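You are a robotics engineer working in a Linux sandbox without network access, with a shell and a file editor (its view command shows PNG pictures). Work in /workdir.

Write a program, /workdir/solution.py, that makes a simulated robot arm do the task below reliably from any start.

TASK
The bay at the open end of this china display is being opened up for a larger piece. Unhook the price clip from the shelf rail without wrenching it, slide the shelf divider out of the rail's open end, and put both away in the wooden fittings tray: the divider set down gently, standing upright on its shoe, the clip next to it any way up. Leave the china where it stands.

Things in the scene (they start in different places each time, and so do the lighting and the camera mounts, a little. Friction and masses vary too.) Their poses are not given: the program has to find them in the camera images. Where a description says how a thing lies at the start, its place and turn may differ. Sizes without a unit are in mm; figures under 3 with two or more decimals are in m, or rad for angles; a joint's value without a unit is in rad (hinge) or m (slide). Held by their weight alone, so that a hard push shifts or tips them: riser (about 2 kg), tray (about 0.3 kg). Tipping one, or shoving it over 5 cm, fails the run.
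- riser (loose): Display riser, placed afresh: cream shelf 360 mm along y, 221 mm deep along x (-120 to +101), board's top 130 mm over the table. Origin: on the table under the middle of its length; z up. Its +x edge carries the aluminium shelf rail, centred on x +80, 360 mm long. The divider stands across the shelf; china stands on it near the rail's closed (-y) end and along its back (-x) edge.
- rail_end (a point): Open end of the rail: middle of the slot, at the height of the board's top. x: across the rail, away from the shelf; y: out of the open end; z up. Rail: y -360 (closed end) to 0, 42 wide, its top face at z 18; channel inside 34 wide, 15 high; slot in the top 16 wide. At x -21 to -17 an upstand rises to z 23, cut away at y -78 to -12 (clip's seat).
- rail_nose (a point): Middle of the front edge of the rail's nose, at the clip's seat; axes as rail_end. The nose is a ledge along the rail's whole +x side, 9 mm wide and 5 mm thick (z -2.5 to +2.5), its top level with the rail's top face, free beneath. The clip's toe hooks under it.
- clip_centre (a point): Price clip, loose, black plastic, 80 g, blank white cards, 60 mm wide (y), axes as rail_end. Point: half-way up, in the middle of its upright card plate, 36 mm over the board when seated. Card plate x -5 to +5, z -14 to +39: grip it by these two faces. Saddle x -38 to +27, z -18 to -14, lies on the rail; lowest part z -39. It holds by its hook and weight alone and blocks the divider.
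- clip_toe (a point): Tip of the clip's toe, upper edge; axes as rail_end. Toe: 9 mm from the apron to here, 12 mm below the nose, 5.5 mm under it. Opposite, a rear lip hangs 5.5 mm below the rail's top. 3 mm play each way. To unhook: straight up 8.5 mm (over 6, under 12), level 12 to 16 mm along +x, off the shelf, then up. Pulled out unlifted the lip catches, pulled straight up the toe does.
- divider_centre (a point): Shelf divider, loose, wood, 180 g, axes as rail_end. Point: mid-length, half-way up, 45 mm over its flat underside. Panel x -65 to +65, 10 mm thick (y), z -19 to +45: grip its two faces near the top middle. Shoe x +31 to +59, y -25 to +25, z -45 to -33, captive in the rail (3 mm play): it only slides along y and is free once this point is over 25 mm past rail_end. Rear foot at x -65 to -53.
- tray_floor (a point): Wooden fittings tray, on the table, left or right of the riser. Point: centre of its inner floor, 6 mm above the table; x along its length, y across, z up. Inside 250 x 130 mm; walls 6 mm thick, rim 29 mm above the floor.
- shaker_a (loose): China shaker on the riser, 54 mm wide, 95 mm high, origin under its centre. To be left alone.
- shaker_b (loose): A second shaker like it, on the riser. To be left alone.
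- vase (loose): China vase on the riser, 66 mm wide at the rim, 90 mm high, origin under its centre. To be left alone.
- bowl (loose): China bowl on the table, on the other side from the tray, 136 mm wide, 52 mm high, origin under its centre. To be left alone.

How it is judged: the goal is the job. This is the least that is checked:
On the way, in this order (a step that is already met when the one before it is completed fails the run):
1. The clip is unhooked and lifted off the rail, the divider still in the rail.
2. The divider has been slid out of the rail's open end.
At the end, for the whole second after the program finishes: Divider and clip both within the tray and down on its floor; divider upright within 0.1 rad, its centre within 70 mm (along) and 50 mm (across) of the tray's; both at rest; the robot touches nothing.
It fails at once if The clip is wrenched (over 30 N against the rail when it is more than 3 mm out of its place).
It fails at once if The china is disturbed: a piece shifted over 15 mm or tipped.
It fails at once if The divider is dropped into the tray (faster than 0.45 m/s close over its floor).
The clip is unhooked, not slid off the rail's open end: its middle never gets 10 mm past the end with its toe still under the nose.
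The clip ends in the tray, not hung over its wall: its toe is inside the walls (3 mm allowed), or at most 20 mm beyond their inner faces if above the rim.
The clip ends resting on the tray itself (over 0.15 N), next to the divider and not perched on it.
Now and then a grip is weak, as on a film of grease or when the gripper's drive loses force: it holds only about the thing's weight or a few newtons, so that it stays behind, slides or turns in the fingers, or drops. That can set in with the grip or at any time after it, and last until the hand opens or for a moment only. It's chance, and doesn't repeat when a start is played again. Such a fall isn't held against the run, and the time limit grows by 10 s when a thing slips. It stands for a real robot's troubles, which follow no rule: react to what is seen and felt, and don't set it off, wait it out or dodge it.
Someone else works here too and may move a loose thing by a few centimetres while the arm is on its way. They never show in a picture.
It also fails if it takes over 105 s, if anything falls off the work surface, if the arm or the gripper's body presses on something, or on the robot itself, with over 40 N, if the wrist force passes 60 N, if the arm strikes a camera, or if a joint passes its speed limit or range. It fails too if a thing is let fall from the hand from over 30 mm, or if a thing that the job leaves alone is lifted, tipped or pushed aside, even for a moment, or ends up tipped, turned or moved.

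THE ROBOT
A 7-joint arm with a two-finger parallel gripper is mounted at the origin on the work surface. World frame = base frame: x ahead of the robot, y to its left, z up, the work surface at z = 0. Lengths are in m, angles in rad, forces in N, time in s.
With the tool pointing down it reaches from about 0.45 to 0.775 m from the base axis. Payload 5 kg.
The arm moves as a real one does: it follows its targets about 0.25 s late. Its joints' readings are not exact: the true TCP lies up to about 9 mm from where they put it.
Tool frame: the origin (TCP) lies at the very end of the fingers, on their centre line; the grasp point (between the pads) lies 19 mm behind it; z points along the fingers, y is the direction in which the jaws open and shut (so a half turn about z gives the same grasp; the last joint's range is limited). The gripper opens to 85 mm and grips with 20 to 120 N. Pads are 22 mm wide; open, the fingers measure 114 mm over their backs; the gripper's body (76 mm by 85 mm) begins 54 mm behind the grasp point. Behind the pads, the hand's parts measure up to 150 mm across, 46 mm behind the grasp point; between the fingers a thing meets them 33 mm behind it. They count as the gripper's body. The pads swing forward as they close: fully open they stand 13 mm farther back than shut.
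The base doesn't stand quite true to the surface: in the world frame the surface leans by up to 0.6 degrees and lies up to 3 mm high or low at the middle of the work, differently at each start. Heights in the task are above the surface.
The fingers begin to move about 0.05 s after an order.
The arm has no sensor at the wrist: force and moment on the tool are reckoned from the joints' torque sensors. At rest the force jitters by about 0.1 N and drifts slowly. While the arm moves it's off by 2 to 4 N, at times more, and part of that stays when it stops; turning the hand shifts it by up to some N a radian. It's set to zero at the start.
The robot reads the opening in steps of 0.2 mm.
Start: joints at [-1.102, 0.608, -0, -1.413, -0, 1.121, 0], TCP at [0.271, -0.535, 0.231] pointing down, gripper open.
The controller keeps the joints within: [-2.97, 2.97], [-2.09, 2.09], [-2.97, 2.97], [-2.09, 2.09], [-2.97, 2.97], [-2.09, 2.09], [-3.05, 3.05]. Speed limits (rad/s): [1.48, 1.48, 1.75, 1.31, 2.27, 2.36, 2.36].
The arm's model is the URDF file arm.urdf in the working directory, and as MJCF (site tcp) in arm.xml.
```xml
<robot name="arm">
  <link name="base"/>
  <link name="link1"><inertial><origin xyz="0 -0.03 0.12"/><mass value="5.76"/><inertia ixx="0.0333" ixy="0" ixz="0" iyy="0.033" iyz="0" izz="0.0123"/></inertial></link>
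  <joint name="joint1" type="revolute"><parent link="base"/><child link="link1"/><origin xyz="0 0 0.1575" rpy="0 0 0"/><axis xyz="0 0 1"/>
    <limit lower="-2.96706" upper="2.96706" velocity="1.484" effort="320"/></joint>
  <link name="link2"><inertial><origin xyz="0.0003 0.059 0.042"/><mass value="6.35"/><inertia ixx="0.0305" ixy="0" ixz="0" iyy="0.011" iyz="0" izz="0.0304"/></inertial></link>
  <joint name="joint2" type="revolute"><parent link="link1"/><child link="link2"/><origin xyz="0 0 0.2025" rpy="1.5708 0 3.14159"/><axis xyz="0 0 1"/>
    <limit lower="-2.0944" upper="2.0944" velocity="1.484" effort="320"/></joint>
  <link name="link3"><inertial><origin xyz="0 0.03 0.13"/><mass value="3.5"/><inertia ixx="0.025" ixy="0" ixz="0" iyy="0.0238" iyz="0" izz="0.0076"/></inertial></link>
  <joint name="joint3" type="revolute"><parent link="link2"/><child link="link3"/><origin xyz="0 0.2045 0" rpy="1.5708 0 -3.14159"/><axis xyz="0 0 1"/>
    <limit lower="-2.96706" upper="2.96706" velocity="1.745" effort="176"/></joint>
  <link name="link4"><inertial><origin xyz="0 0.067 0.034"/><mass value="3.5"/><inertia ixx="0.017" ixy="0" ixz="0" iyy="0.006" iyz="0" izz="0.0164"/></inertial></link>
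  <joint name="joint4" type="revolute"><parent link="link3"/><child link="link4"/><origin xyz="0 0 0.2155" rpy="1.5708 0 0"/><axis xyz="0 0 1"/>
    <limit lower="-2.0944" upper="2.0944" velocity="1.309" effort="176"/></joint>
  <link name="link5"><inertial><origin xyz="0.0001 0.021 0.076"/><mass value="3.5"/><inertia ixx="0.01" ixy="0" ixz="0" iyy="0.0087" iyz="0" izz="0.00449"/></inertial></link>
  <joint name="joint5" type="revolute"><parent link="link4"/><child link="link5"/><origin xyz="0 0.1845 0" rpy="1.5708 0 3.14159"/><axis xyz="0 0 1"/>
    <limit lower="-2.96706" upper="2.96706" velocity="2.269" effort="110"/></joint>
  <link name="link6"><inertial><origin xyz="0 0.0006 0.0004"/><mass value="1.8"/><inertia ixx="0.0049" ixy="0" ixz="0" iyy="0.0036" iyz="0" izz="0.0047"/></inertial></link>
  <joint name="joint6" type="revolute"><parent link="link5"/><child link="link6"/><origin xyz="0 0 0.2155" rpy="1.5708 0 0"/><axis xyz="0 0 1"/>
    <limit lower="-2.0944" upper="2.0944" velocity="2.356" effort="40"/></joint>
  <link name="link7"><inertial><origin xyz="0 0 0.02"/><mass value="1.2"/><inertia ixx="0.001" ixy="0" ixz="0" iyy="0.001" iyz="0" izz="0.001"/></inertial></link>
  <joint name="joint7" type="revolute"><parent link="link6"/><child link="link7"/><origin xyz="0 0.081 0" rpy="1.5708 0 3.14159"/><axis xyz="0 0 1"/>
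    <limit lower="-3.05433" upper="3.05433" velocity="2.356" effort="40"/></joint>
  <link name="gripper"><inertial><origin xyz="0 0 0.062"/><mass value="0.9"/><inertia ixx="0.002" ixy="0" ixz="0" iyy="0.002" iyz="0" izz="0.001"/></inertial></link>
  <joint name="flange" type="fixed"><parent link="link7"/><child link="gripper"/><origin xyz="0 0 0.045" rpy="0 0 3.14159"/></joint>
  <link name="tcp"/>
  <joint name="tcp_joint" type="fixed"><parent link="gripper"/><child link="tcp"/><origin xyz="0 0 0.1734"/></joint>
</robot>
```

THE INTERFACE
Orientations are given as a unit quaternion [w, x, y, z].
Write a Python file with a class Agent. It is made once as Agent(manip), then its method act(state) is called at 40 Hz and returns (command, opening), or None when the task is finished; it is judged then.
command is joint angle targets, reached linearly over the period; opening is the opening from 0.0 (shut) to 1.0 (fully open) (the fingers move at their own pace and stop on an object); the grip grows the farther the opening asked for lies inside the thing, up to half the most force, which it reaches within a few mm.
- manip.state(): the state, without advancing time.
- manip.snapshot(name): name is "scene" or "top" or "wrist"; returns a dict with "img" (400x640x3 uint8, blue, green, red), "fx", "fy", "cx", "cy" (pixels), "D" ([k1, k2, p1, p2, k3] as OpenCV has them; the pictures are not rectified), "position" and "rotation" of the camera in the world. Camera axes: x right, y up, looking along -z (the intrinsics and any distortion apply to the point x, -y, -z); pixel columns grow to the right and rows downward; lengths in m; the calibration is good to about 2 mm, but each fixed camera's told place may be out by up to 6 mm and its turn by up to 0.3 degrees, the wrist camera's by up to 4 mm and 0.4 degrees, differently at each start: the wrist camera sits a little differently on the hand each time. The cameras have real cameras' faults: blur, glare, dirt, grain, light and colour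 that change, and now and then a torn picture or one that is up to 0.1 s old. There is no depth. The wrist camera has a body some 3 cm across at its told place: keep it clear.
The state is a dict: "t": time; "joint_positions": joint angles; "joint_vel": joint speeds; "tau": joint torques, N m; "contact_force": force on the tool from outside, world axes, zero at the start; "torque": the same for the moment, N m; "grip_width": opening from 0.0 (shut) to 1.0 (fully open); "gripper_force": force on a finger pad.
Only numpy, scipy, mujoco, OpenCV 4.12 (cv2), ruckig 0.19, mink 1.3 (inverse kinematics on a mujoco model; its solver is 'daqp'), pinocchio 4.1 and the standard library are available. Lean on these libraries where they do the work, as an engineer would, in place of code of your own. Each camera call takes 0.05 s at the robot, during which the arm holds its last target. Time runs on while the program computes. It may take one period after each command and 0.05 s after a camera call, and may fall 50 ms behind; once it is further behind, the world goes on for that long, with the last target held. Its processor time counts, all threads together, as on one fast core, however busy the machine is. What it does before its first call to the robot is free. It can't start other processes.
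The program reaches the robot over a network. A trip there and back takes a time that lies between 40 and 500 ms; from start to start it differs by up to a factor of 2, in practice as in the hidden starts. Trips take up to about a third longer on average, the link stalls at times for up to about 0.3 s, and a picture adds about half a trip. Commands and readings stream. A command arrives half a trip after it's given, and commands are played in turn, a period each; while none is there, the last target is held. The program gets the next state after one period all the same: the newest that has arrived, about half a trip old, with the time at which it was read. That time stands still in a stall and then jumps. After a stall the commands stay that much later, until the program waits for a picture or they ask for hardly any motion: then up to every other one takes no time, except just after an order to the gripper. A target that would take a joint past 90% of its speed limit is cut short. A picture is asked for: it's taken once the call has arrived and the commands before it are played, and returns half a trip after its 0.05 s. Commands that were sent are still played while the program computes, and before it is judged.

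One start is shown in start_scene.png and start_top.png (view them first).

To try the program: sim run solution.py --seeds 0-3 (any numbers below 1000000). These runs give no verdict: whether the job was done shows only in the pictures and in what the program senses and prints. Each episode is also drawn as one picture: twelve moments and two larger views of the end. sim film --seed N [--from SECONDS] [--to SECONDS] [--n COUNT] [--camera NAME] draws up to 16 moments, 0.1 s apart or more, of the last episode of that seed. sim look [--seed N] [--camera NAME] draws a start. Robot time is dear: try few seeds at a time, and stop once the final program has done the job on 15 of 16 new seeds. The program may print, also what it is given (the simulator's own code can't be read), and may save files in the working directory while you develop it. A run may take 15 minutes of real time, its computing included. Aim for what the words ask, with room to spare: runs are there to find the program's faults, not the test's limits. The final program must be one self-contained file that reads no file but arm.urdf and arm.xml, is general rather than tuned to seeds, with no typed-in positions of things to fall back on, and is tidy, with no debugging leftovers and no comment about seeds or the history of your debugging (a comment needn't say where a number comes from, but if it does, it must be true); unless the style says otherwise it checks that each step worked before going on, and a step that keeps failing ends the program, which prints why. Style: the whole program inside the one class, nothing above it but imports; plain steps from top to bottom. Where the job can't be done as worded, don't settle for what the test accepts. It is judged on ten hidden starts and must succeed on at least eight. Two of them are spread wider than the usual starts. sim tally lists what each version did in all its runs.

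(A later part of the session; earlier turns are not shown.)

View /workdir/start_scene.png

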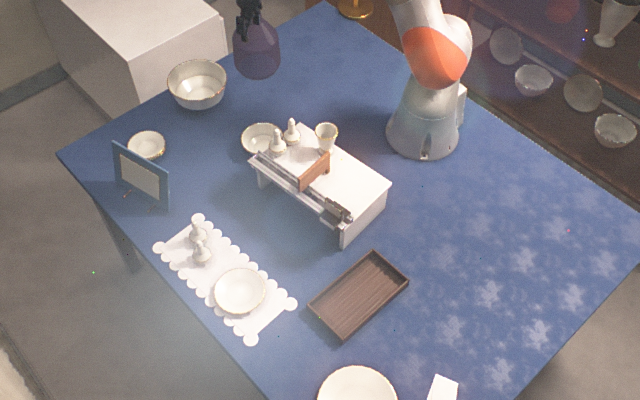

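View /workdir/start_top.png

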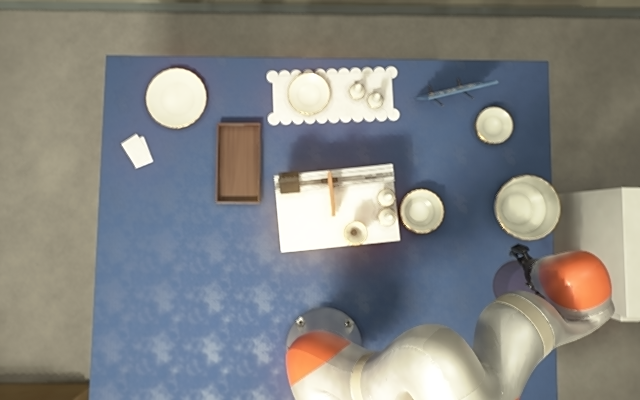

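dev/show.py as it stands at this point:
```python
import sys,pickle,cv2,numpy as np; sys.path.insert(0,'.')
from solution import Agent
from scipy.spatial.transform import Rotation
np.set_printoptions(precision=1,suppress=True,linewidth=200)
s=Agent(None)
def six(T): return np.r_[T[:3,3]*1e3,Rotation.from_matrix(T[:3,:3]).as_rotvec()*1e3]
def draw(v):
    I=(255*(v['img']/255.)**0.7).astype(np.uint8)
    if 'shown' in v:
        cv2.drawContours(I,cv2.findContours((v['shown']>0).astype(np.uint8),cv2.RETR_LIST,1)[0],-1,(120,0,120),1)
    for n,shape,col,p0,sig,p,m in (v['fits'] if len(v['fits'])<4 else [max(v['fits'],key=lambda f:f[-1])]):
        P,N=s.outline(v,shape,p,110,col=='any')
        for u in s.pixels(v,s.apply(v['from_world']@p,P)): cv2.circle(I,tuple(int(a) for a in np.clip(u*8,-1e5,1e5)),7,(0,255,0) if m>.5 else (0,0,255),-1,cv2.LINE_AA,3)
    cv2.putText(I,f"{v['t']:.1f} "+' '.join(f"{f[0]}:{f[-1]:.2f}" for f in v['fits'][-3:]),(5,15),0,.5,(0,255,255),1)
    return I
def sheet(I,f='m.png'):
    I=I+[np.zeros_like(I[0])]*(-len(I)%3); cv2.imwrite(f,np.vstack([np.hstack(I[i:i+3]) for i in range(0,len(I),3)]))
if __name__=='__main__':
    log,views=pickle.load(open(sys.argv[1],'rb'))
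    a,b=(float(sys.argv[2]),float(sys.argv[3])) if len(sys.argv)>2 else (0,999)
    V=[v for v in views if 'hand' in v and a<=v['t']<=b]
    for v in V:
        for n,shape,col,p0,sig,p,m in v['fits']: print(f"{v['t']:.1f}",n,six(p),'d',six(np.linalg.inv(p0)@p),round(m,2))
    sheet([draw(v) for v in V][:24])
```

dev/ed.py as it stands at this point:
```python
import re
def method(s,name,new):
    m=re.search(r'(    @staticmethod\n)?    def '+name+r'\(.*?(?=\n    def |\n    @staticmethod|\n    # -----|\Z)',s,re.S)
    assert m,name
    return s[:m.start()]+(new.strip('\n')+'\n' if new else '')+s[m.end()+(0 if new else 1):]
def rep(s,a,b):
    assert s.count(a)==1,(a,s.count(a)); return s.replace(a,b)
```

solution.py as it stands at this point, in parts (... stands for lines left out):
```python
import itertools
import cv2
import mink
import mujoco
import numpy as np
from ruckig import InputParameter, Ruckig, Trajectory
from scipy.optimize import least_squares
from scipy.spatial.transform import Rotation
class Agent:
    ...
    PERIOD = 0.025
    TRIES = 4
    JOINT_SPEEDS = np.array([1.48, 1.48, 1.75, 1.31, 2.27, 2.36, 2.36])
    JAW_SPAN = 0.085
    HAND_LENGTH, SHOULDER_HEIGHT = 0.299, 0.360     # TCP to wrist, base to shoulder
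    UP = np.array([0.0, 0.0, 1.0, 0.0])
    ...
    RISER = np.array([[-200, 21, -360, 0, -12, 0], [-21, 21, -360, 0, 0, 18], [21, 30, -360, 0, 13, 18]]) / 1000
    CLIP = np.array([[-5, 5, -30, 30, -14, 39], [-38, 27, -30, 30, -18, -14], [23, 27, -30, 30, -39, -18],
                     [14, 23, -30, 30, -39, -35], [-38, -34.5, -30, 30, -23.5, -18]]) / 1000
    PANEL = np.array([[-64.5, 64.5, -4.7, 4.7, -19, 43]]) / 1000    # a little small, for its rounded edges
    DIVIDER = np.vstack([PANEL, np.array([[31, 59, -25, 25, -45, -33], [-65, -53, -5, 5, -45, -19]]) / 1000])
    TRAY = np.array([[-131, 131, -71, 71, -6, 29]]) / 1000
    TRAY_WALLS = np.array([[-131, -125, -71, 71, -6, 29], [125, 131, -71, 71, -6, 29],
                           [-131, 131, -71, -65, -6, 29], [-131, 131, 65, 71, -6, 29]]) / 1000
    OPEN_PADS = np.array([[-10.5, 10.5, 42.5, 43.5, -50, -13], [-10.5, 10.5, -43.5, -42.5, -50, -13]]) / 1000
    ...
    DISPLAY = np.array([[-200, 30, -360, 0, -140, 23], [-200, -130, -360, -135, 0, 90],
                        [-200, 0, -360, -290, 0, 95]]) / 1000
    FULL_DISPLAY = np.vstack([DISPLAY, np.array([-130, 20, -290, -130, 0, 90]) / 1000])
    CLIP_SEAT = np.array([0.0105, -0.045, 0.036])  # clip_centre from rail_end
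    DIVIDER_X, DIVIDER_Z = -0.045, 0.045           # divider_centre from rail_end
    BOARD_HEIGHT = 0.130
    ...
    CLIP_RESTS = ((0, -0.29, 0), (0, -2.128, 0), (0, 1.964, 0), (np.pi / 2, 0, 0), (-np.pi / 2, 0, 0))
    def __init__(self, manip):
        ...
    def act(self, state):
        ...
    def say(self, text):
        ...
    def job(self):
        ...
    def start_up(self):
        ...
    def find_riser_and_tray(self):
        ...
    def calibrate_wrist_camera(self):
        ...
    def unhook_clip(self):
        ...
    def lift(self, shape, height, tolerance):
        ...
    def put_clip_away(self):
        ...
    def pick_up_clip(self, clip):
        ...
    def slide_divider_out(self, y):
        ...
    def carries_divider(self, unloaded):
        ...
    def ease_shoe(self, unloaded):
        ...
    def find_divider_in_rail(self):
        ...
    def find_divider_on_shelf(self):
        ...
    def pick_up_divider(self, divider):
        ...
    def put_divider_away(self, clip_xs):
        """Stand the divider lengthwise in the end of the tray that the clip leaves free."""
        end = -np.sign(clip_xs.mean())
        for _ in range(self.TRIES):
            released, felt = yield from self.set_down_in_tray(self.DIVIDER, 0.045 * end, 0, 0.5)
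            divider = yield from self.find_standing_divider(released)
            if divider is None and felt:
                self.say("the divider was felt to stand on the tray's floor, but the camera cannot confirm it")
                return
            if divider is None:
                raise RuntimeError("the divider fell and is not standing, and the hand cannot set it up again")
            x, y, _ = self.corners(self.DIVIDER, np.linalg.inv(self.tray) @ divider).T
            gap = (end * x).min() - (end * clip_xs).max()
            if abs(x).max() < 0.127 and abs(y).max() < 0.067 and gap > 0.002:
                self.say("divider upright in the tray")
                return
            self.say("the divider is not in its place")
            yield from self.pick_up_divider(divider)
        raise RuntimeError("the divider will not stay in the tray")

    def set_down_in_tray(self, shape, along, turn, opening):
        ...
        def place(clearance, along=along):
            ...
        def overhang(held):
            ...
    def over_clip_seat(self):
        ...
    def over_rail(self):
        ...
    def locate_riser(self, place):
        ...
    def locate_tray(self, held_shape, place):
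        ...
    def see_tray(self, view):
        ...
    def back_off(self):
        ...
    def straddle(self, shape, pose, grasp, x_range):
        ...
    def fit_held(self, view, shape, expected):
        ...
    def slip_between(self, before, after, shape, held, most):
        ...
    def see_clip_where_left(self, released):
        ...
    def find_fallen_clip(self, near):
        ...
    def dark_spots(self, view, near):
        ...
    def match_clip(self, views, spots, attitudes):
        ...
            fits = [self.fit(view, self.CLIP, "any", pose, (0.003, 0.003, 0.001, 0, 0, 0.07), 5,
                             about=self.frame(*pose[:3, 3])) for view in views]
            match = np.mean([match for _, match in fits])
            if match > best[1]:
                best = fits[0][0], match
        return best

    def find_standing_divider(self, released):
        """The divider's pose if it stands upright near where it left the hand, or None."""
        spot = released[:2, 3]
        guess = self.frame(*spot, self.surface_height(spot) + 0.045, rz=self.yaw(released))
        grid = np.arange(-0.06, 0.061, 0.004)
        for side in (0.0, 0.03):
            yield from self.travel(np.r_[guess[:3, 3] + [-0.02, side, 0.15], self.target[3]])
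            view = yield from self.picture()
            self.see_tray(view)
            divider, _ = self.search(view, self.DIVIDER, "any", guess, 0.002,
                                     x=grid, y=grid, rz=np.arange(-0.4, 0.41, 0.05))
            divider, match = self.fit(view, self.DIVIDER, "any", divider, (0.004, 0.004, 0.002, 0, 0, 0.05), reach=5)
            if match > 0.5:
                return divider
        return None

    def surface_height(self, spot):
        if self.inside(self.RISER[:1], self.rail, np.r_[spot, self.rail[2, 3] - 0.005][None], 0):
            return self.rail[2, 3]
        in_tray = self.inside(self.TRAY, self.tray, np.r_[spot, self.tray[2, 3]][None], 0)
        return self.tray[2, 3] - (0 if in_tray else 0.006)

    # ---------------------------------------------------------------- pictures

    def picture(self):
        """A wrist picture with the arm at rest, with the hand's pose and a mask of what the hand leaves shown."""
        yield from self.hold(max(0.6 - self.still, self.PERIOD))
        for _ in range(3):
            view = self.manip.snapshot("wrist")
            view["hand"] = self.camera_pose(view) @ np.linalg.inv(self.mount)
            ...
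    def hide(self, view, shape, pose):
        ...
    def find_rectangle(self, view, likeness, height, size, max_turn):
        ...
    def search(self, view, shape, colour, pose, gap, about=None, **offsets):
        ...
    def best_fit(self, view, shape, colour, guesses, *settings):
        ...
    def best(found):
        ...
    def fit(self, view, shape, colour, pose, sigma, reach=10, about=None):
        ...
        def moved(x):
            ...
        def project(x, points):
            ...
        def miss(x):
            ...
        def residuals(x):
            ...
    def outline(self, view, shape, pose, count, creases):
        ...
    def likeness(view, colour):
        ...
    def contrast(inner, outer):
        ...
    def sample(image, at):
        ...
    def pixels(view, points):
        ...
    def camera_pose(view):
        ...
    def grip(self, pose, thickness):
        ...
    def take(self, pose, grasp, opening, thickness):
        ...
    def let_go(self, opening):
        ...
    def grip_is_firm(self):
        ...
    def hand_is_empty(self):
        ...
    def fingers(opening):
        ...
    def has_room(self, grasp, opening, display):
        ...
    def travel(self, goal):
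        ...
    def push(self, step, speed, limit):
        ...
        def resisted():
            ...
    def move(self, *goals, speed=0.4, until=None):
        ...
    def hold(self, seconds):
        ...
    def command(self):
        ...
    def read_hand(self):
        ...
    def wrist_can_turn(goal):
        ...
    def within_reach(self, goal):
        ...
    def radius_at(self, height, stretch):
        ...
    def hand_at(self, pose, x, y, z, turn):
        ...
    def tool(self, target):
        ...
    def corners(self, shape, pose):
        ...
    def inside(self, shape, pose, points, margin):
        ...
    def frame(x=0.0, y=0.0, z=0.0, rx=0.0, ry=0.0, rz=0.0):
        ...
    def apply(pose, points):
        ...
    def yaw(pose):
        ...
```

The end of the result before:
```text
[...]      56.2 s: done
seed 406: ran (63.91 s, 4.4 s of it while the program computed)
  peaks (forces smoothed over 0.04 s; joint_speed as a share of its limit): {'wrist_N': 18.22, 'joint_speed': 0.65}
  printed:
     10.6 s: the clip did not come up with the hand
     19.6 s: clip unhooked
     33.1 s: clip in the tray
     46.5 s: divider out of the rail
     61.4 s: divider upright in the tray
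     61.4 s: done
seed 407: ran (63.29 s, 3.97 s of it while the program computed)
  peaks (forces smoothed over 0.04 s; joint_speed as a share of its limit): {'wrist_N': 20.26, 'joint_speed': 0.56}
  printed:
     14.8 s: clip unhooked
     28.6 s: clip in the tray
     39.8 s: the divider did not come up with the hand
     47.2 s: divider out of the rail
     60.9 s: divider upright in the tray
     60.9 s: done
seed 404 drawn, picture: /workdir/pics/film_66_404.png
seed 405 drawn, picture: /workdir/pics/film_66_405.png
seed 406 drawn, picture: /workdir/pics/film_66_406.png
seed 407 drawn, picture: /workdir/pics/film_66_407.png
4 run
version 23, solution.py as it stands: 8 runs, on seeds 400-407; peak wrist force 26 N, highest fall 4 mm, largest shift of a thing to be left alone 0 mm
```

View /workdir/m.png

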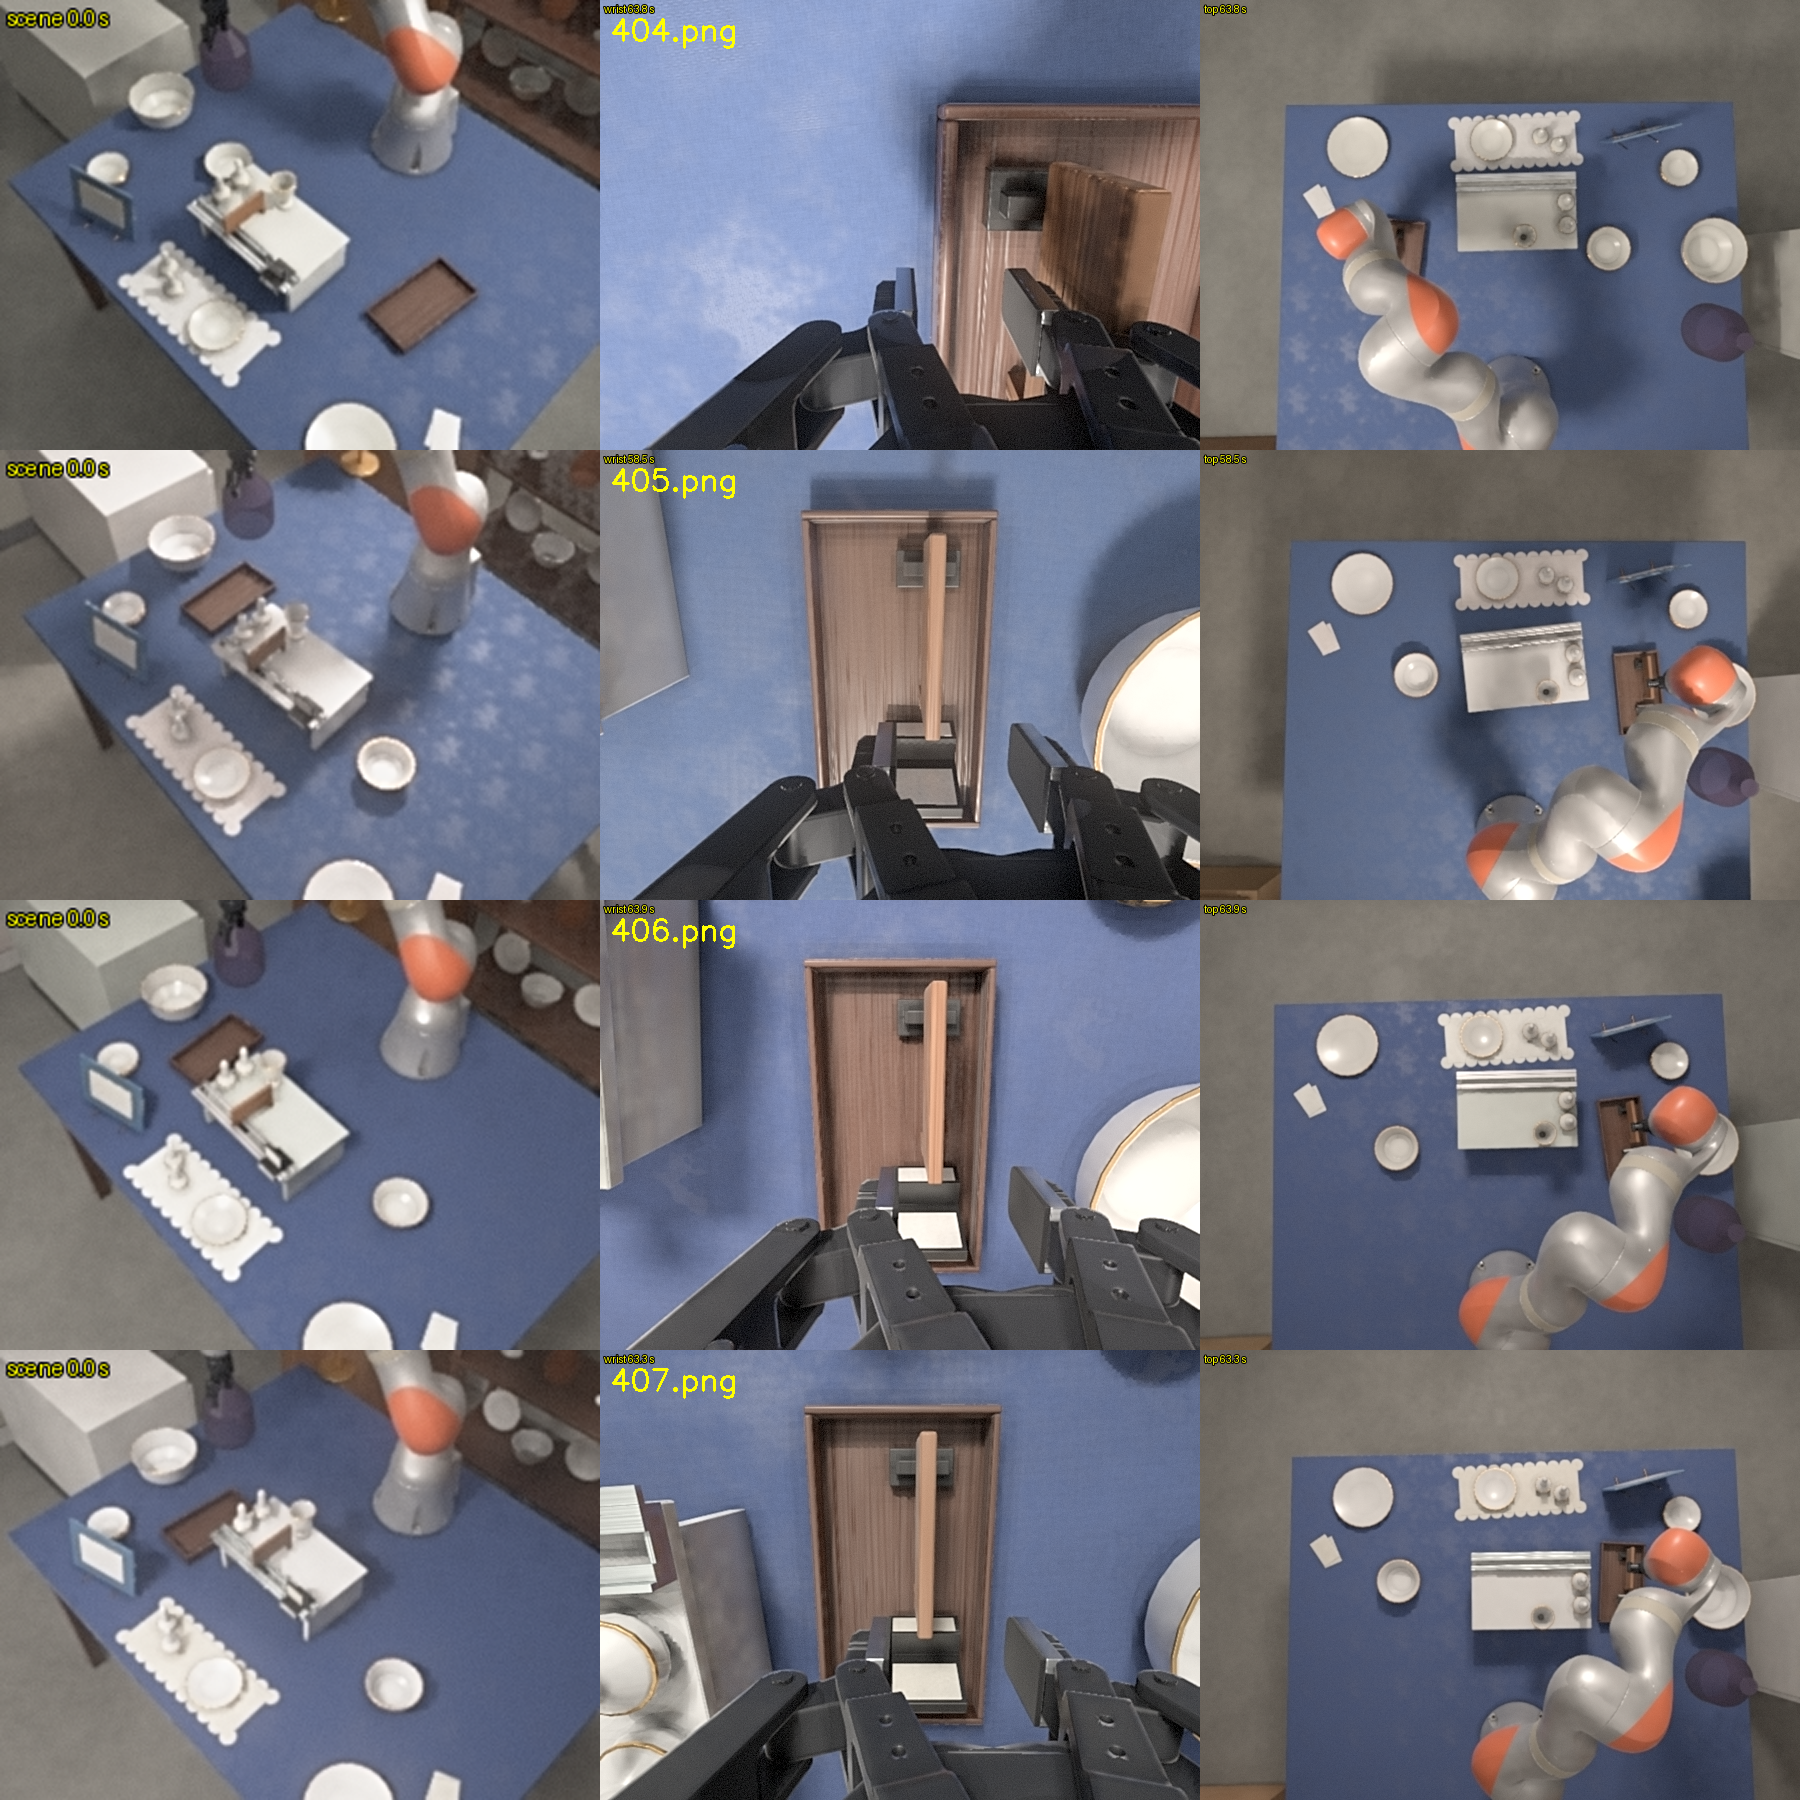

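```bash
cd /workdir; sim run dev/run.py --seeds 404 | tee o.txt; f=$(grep -o 'data/r_[0-9_]*.pkl' o.txt); python3 dev/show.py $f 44 70
cat > dev/st.py <<'E'
import sys,pickle,glob,numpy as np; sys.path.insert(0,'.')
from solution import Agent
s=Agent(None); np.set_printoptions(precision=1,suppress=True)
for f in sorted(glob.glob('data/r_*.pkl'))[4:]:
    log,views=pickle.load(open(f,'rb')); t=np.array([l[0]['t'] for l in log])
    for v in views:
        d=[x for x in v['fits'] if x[0]=='DIVIDER' and x[4]==(0.004,0.004,0.002,0,0,0.05)]
        if not d: continue
        T=np.array([l[1] for l in log if v['t']-4<l[0]['t']<v['t']]); low=T[T[:,2].argmin()]
        tr=[x for w in views if w['t']<=v['t'] for x in w['fits'] if x[0]=='TRAY'][-1][5]
        last=[x for w in views if w['t']<v['t'] for x in w['fits'] if x[0]=='DIVIDER'][-1][3]
        guess=s.frame(*last[:2,3],tr[2,3]+.045,rz=s.yaw(last)); out=[]
        for r,a,shape in ((0.008,0.05,s.DIVIDER),(0.06,0.4,s.DIVIDER)):
            g=np.arange(-r,r+.001,0.002 if r<.01 else .004)
            p,sc=s.search(v,shape,'any',guess,0.002,x=g,y=g,rz=np.arange(-a,a+.01,.025 if r<.01 else .05))
            p,m=s.fit(v,s.DIVIDER,'any',p,(0.004,0.004,0.002,0,0,0.05),5); out.append(f"{(np.linalg.inv(guess)@p)[:3,3]*1e3} sc{sc:.2f} m{m:.2f}")
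        wall=max(s.fit(v,s.DIVIDER,'any',s.search(v,s.DIVIDER,'any',guess@s.frame(y=k*.04),0.002,x=g,y=g[11:-11],rz=(-.05,0,.05))[0],(0.004,0.004,0.002,0,0,0.05),5)[1] for k in(1,-1))
        print(f[-19:-4],*out,'false %.2f'%wall)
E
python3 dev/st.py
```

View /workdir/m.png

```text
seed 404: stopped at 58.32 s: the force at the wrist passed 60 N (58.32 s, 3.73 s of it while the program computed)
  peaks (forces smoothed over 0.04 s; joint_speed as a share of its limit): {'wrist_N': 65.02, 'joint_speed': 0.74}; upsets: ['tray was moved 27 mm at 17.0 s']
  printed:
     14.4 clip unhooked   [ -0.3 0.2]
     28.2 clip in the tray   [ rel z2.7 g6 Fmax23]
     42.4 divider out of the rail   [ 0.2]
     54.3 the divider is not in its place   [ rel z2.4 g7 Fmax18]
seed 404 drawn, picture: /workdir/pics/film_67_404.png
1 run
1799219301_4048 [-1.   0.5  3.1] sc0.88 m0.86 [-1.   0.5  3.1] sc0.88 m0.86 false 0.62
1799219308_4073 [-1.6  0.1  1.8] sc0.85 m0.81 [-1.6  0.1  1.8] sc0.84 m0.82 false 0.46
1799219317_4068 [ 0.5 -1.1  3.3] sc0.89 m0.90 [ 0.5 -1.1  3.3] sc0.89 m0.90 false 0.44
1799219947_3858 [-0.5 -0.4  3.6] sc0.88 m0.72 [-0.5 -0.4  3.5] sc0.84 m0.71 false 0.39
1799219948_4068 [-0.9 -0.7  3.8] sc0.90 m0.87 [-0.8 -0.7  3.8] sc0.89 m0.88 false 0.60
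1799219952_4342 [-0.6 -0.8  2.3] sc0.87 m0.81 [-0.6 -0.8  2.3] sc0.84 m0.80 false 0.58
1799220027_4180 [-0.1  0.4  2.3] sc0.84 m0.81 [-0.1  0.4  2.3] sc0.84 m0.81 false 0.50
1799220105_4446 [-1.   0.5  5. ] sc0.81 m0.81 [-1.   0.4  4.6] sc0.80 m0.81 false 0.52
1799220295_4453 [-1.9 -0.1  2.6] sc0.88 m0.75 [-1.9 -0.1  2.6] sc0.87 m0.75 false 0.43
1799220464_3858 [-0.8 -0.4  4.6] sc0.88 m0.71 [-0.7 -0.4  4.7] sc0.84 m0.71 false 0.36
1799220489_4051 [0.5 0.3 3.2] sc0.80 m0.81 [0.5 0.3 3.2] sc0.80 m0.81 false 0.52
1799222128_4211 [-1.   0.4  2.1] sc0.89 m0.77 [-0.9  0.4  2.2] sc0.88 m0.78 false 0.69
1799222293_3988 [ 1.3 -1.8  2.9] sc0.89 m0.72 [ 1.3 -1.8  2.9] sc0.83 m0.73 false 0.72
1799222293_4098 [ 2.5  0.7 -0.1] sc0.86 m0.70 [ 2.7  0.7 -0.5] sc0.83 m0.70 false 0.32
1799222726_4024 [-0.7 -0.1  2.7] sc0.74 m0.84 [-0.7 -0.1  2.7] sc0.74 m0.84 false 0.55
1799222731_4180 [-0.   0.4  2.5] sc0.84 m0.79 [-0.   0.4  2.5] sc0.84 m0.79 false 0.51
1799224395_4192 [-8.6  0.   4.6] sc0.72 m0.63 [-16.1   0.    4.4] sc0.82 m0.68 false 0.54
1799224395_4308 [-0.9 -0.3  1.4] sc0.83 m0.85 [-0.9 -0.3  1.3] sc0.83 m0.85 false 0.60
1799225226_4192 [-1.  -0.4  1. ] sc0.87 m0.79 [-1.  -0.4  1. ] sc0.87 m0.79 false 0.46
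1799225242_4067 [-5.1  0.8  8.4] sc0.90 m0.75 [-5.1  0.7  8.2] sc0.90 m0.75 false 0.57
1799226119_4002 [-0.7 -0.8  1.6] sc0.85 m0.81 [-0.7 -0.8  1.6] sc0.85 m0.81 false 0.47
1799226119_4067 [-0.8  0.2  2.7] sc0.85 m0.71 [-0.8  0.2  2.5] sc0.85 m0.71 false 0.70
1799226881_4206 [ 0.3 -1.  -0.5] sc0.71 m0.77 [ 0.4 44.7 -0.8] sc0.70 m0.53 false 0.51
Traceback (most recent call last):
  File "/workdir/dev/show.py", line 19, in <module>
    log,views=pickle.load(open(sys.argv[1],'rb'))
                          ~~~~^^^^^^^^^^^^^^^^^^
FileNotFoundError: [Errno 2] No such file or directory: '44'
```

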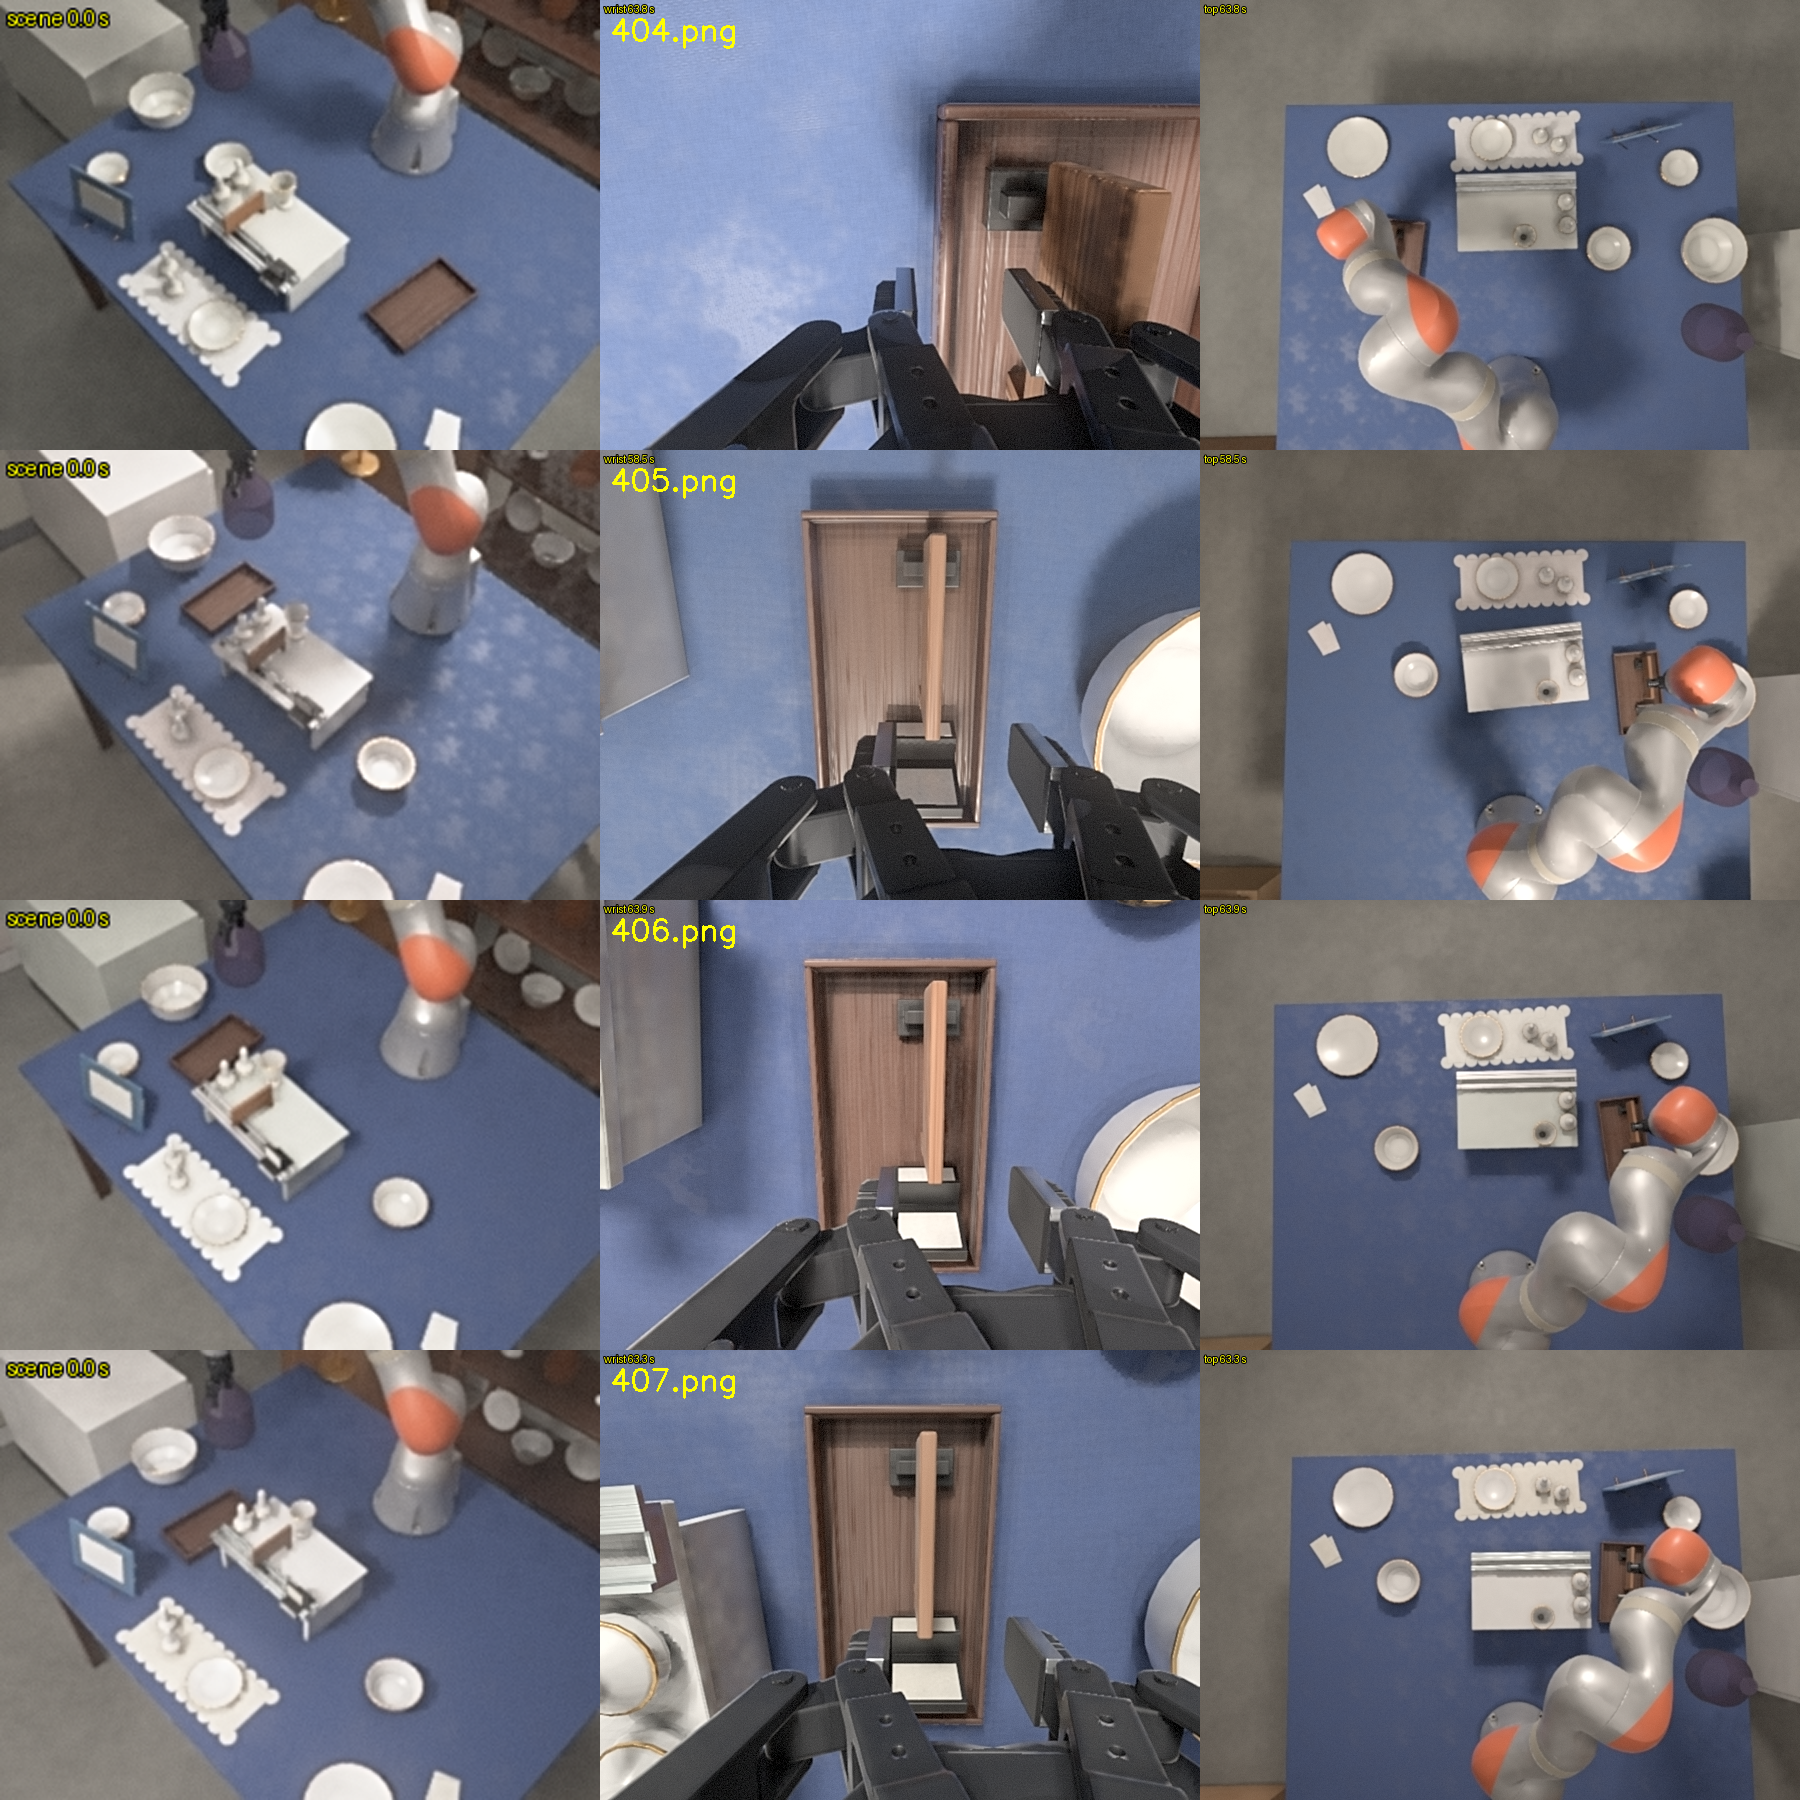

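```bash
cd /workdir; cp solution.py dev/v23.py; python3 - <<'E'
import sys; sys.path.insert(0,'dev')
from ed import *
s=open('solution.py').read()
s=method(s,'find_standing_divider','''
    def find_standing_divider(self, released):
        """The divider's pose if it stands upright where it left the hand or near there, or None."""
        spot = released[:2, 3]
        guess = self.frame(*spot, self.surface_height(spot) + 0.045, rz=self.yaw(released))

        def look(view, distance, turn):
            grid = np.arange(-distance, distance + 0.001, 0.004)
            turns = np.arange(-turn, turn + 0.01, 0.05)
            divider, _ = self.search(view, self.DIVIDER, "any", guess, 0.002, x=grid, y=grid, rz=turns)
            return self.fit(view, self.DIVIDER, "any", divider, (0.004, 0.004, 0.002, 0, 0, 0.05), 5)

        views = []
        for side in (0.0, 0.05):
            yield from self.travel(np.r_[guess[:3, 3] + [-0.02, side, 0.15], self.target[3]])
            views.append((yield from self.picture()))
            self.see_tray(views[-1])
            divider, match = look(views[-1], 0.008, 0.05)
            if match > 0.6:
                return divider
        # Further off, a wall of the tray can pass for the divider, but not from two sides alike.
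        (first, first_match), (second, second_match) = (look(view, 0.06, 0.4) for view in views)
        agreed = np.linalg.norm((first - second)[:2, 3]) < 0.004 and min(first_match, second_match) > 0.6
        return first if agreed else None
''')
open('solution.py','w').write(s)
E
cat > dev/cl.py <<'E'
import sys,pickle,glob,numpy as np; sys.path.insert(0,'.')
from solution import Agent
s=Agent(None); np.set_printoptions(precision=1,suppress=True)
for f in sorted(glob.glob('data/r_*.pkl'))[6:]:
    log,views=pickle.load(open(f,'rb'))
    for i,v in enumerate(views):
        d=[x for x in v['fits'] if x[0]=='CLIP' and x[4]==(0.003,0.003,0.001,0,0,0.07)]
        if len(d)!=2: continue
        tr=[x for w in views[:i+1] for x in w['fits'] if x[0]=='TRAY']
        if not tr: continue
        out=[]
        for x in d:
            c=s.corners(s.CLIP,np.linalg.inv(tr[-1][5])@x[5])*1e3; out.append(f"x {c[:,0].min():.0f}..{c[:,0].max():.0f} y {c[:,1].min():.0f}..{c[:,1].max():.0f} m{x[6]:.2f}")
        print(f[-19:-4],' | '.join(out))
E
python3 dev/cl.py; sed -i 's/^            g=np.arange(-r,r+.001,0.002 if r<.01 else .004)/            g=np.arange(-r,r+.001,.004)/; s/.025 if r<.01 else .05/.05/' dev/st.py; python3 dev/st.py | cut -c1-50
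```

```text
1799219301_4048 x -110..-40 y -20..40 m0.81 | x -114..-48 y -22..39 m0.59
1799219308_4073 x -110..-40 y -43..18 m0.63 | x -113..-45 y -45..18 m0.60
1799219317_4068 x -110..-40 y -19..42 m0.77 | x -116..-46 y -22..43 m0.52
1799219947_3858 x -106..-36 y -18..43 m0.77 | x -109..-42 y -19..43 m0.49
1799219948_4068 x -107..-37 y -20..41 m0.77 | x -109..-43 y -21..40 m0.64
1799219952_4342 x -107..-38 y -41..19 m0.64 | x -110..-42 y -42..21 m0.54
1799220027_4180 x -104..-34 y -41..20 m0.66 | x -110..-40 y -45..20 m0.44
1799220105_4446 x -105..-35 y -20..41 m0.79 | x -107..-39 y -21..42 m0.56
1799220295_4453 x -108..-38 y -18..42 m0.69 | x -110..-42 y -20..43 m0.55
1799220464_3858 x -109..-40 y -18..43 m0.46 | x -110..-41 y -20..43 m0.53
1799220489_4051 x -106..-37 y -43..17 m0.68 | x -99..-29 y -43..18 m0.45
1799221315_4098 x -106..-36 y -13..48 m0.72 | x -109..-41 y -14..48 m0.57
1799222075_3988 x -107..-39 y -60..3 m0.59 | x -105..-33 y -58..5 m0.69
1799222078_4098 x -107..-36 y -13..48 m0.72 | x -109..-41 y -14..49 m0.55
1799222128_4211 x -108..-38 y -49..13 m0.77 | x -110..-45 y -49..11 m0.63
1799222293_3988 x -105..-34 y -51..12 m0.67 | x -107..-41 y -49..12 m0.56
1799222293_4098 x -107..-36 y -13..48 m0.70 | x -109..-41 y -14..48 m0.58
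1799222726_4024 x -108..-38 y -9..52 m0.55 | x -111..-43 y -27..37 m0.38
1799222731_4180 x -105..-29 y -72..-4 m0.50 | x -110..-43 y -49..12 m0.54
1799224395_4192 x 32..101 y -16..49 m0.56 | x 34..105 y -13..48 m0.60
1799224395_4308 x -108..-37 y -14..47 m0.73 | x -111..-43 y -16..47 m0.53
1799225226_4192 x 29..99 y -16..49 m0.54 | x 33..104 y -13..49 m0.57
1799225242_4067 x 33..103 y -51..10 m0.85 | x 31..97 y -53..9 m0.47
1799226119_4002 x -107..-37 y -14..47 m0.76 | x -109..-43 y -12..48 m0.47
1799226119_4067 x -103..-34 y -53..7 m0.75 | x -98..-33 y -60..8 m0.74
1799226622_4206 x -106..-35 y -14..47 m0.73 | x -111..-40 y -18..49 m0.46
1799226881_4206 x -106..-35 y -14..47 m0.74 | x -109..-39 y -17..48 m0.51
1799219301_4048 [-1.   0.5  3.1] sc0.88 m0.86 [-1.
1799219308_4073 [-1.6  0.1  1.8] sc0.84 m0.82 [-1.
1799219317_4068 [ 0.5 -1.1  3.3] sc0.89 m0.90 [ 0.
1799219947_3858 [-0.5 -0.4  3.5] sc0.84 m0.71 [-0.
1799219948_4068 [-0.8 -0.7  3.8] sc0.89 m0.88 [-0.
1799219952_4342 [-0.6 -0.8  2.3] sc0.84 m0.80 [-0.
1799220027_4180 [-0.1  0.4  2.3] sc0.84 m0.81 [-0.
1799220105_4446 [-1.   0.4  4.6] sc0.80 m0.81 [-1.
1799220295_4453 [-1.9 -0.1  2.6] sc0.87 m0.75 [-1.
1799220464_3858 [-0.7 -0.4  4.7] sc0.84 m0.71 [-0.
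1799220489_4051 [0.5 0.3 3.2] sc0.80 m0.81 [0.5 0.
1799222128_4211 [-0.9  0.4  2.2] sc0.88 m0.78 [-0.
1799222293_3988 [ 1.3 -1.8  2.9] sc0.83 m0.73 [ 1.
1799222293_4098 [ 2.7  0.7 -0.5] sc0.83 m0.70 [ 2.
1799222726_4024 [-0.7 -0.1  2.7] sc0.74 m0.84 [-0.
1799222731_4180 [-0.   0.4  2.5] sc0.84 m0.79 [-0.
1799224395_4192 [-8.6  0.   4.6] sc0.72 m0.63 [-16
1799224395_4308 [-0.9 -0.3  1.3] sc0.83 m0.85 [-0.
1799225226_4192 [-1.  -0.4  1. ] sc0.87 m0.79 [-1.
1799225242_4067 [-5.1  0.7  8.2] sc0.89 m0.75 [-5.
1799226119_4002 [-0.7 -0.8  1.6] sc0.85 m0.81 [-0.
1799226119_4067 [-0.8  0.2  2.5] sc0.85 m0.71 [-0.
1799226881_4206 [ 0.4 -1.  -0.2] sc0.69 m0.77 [ 0.
```

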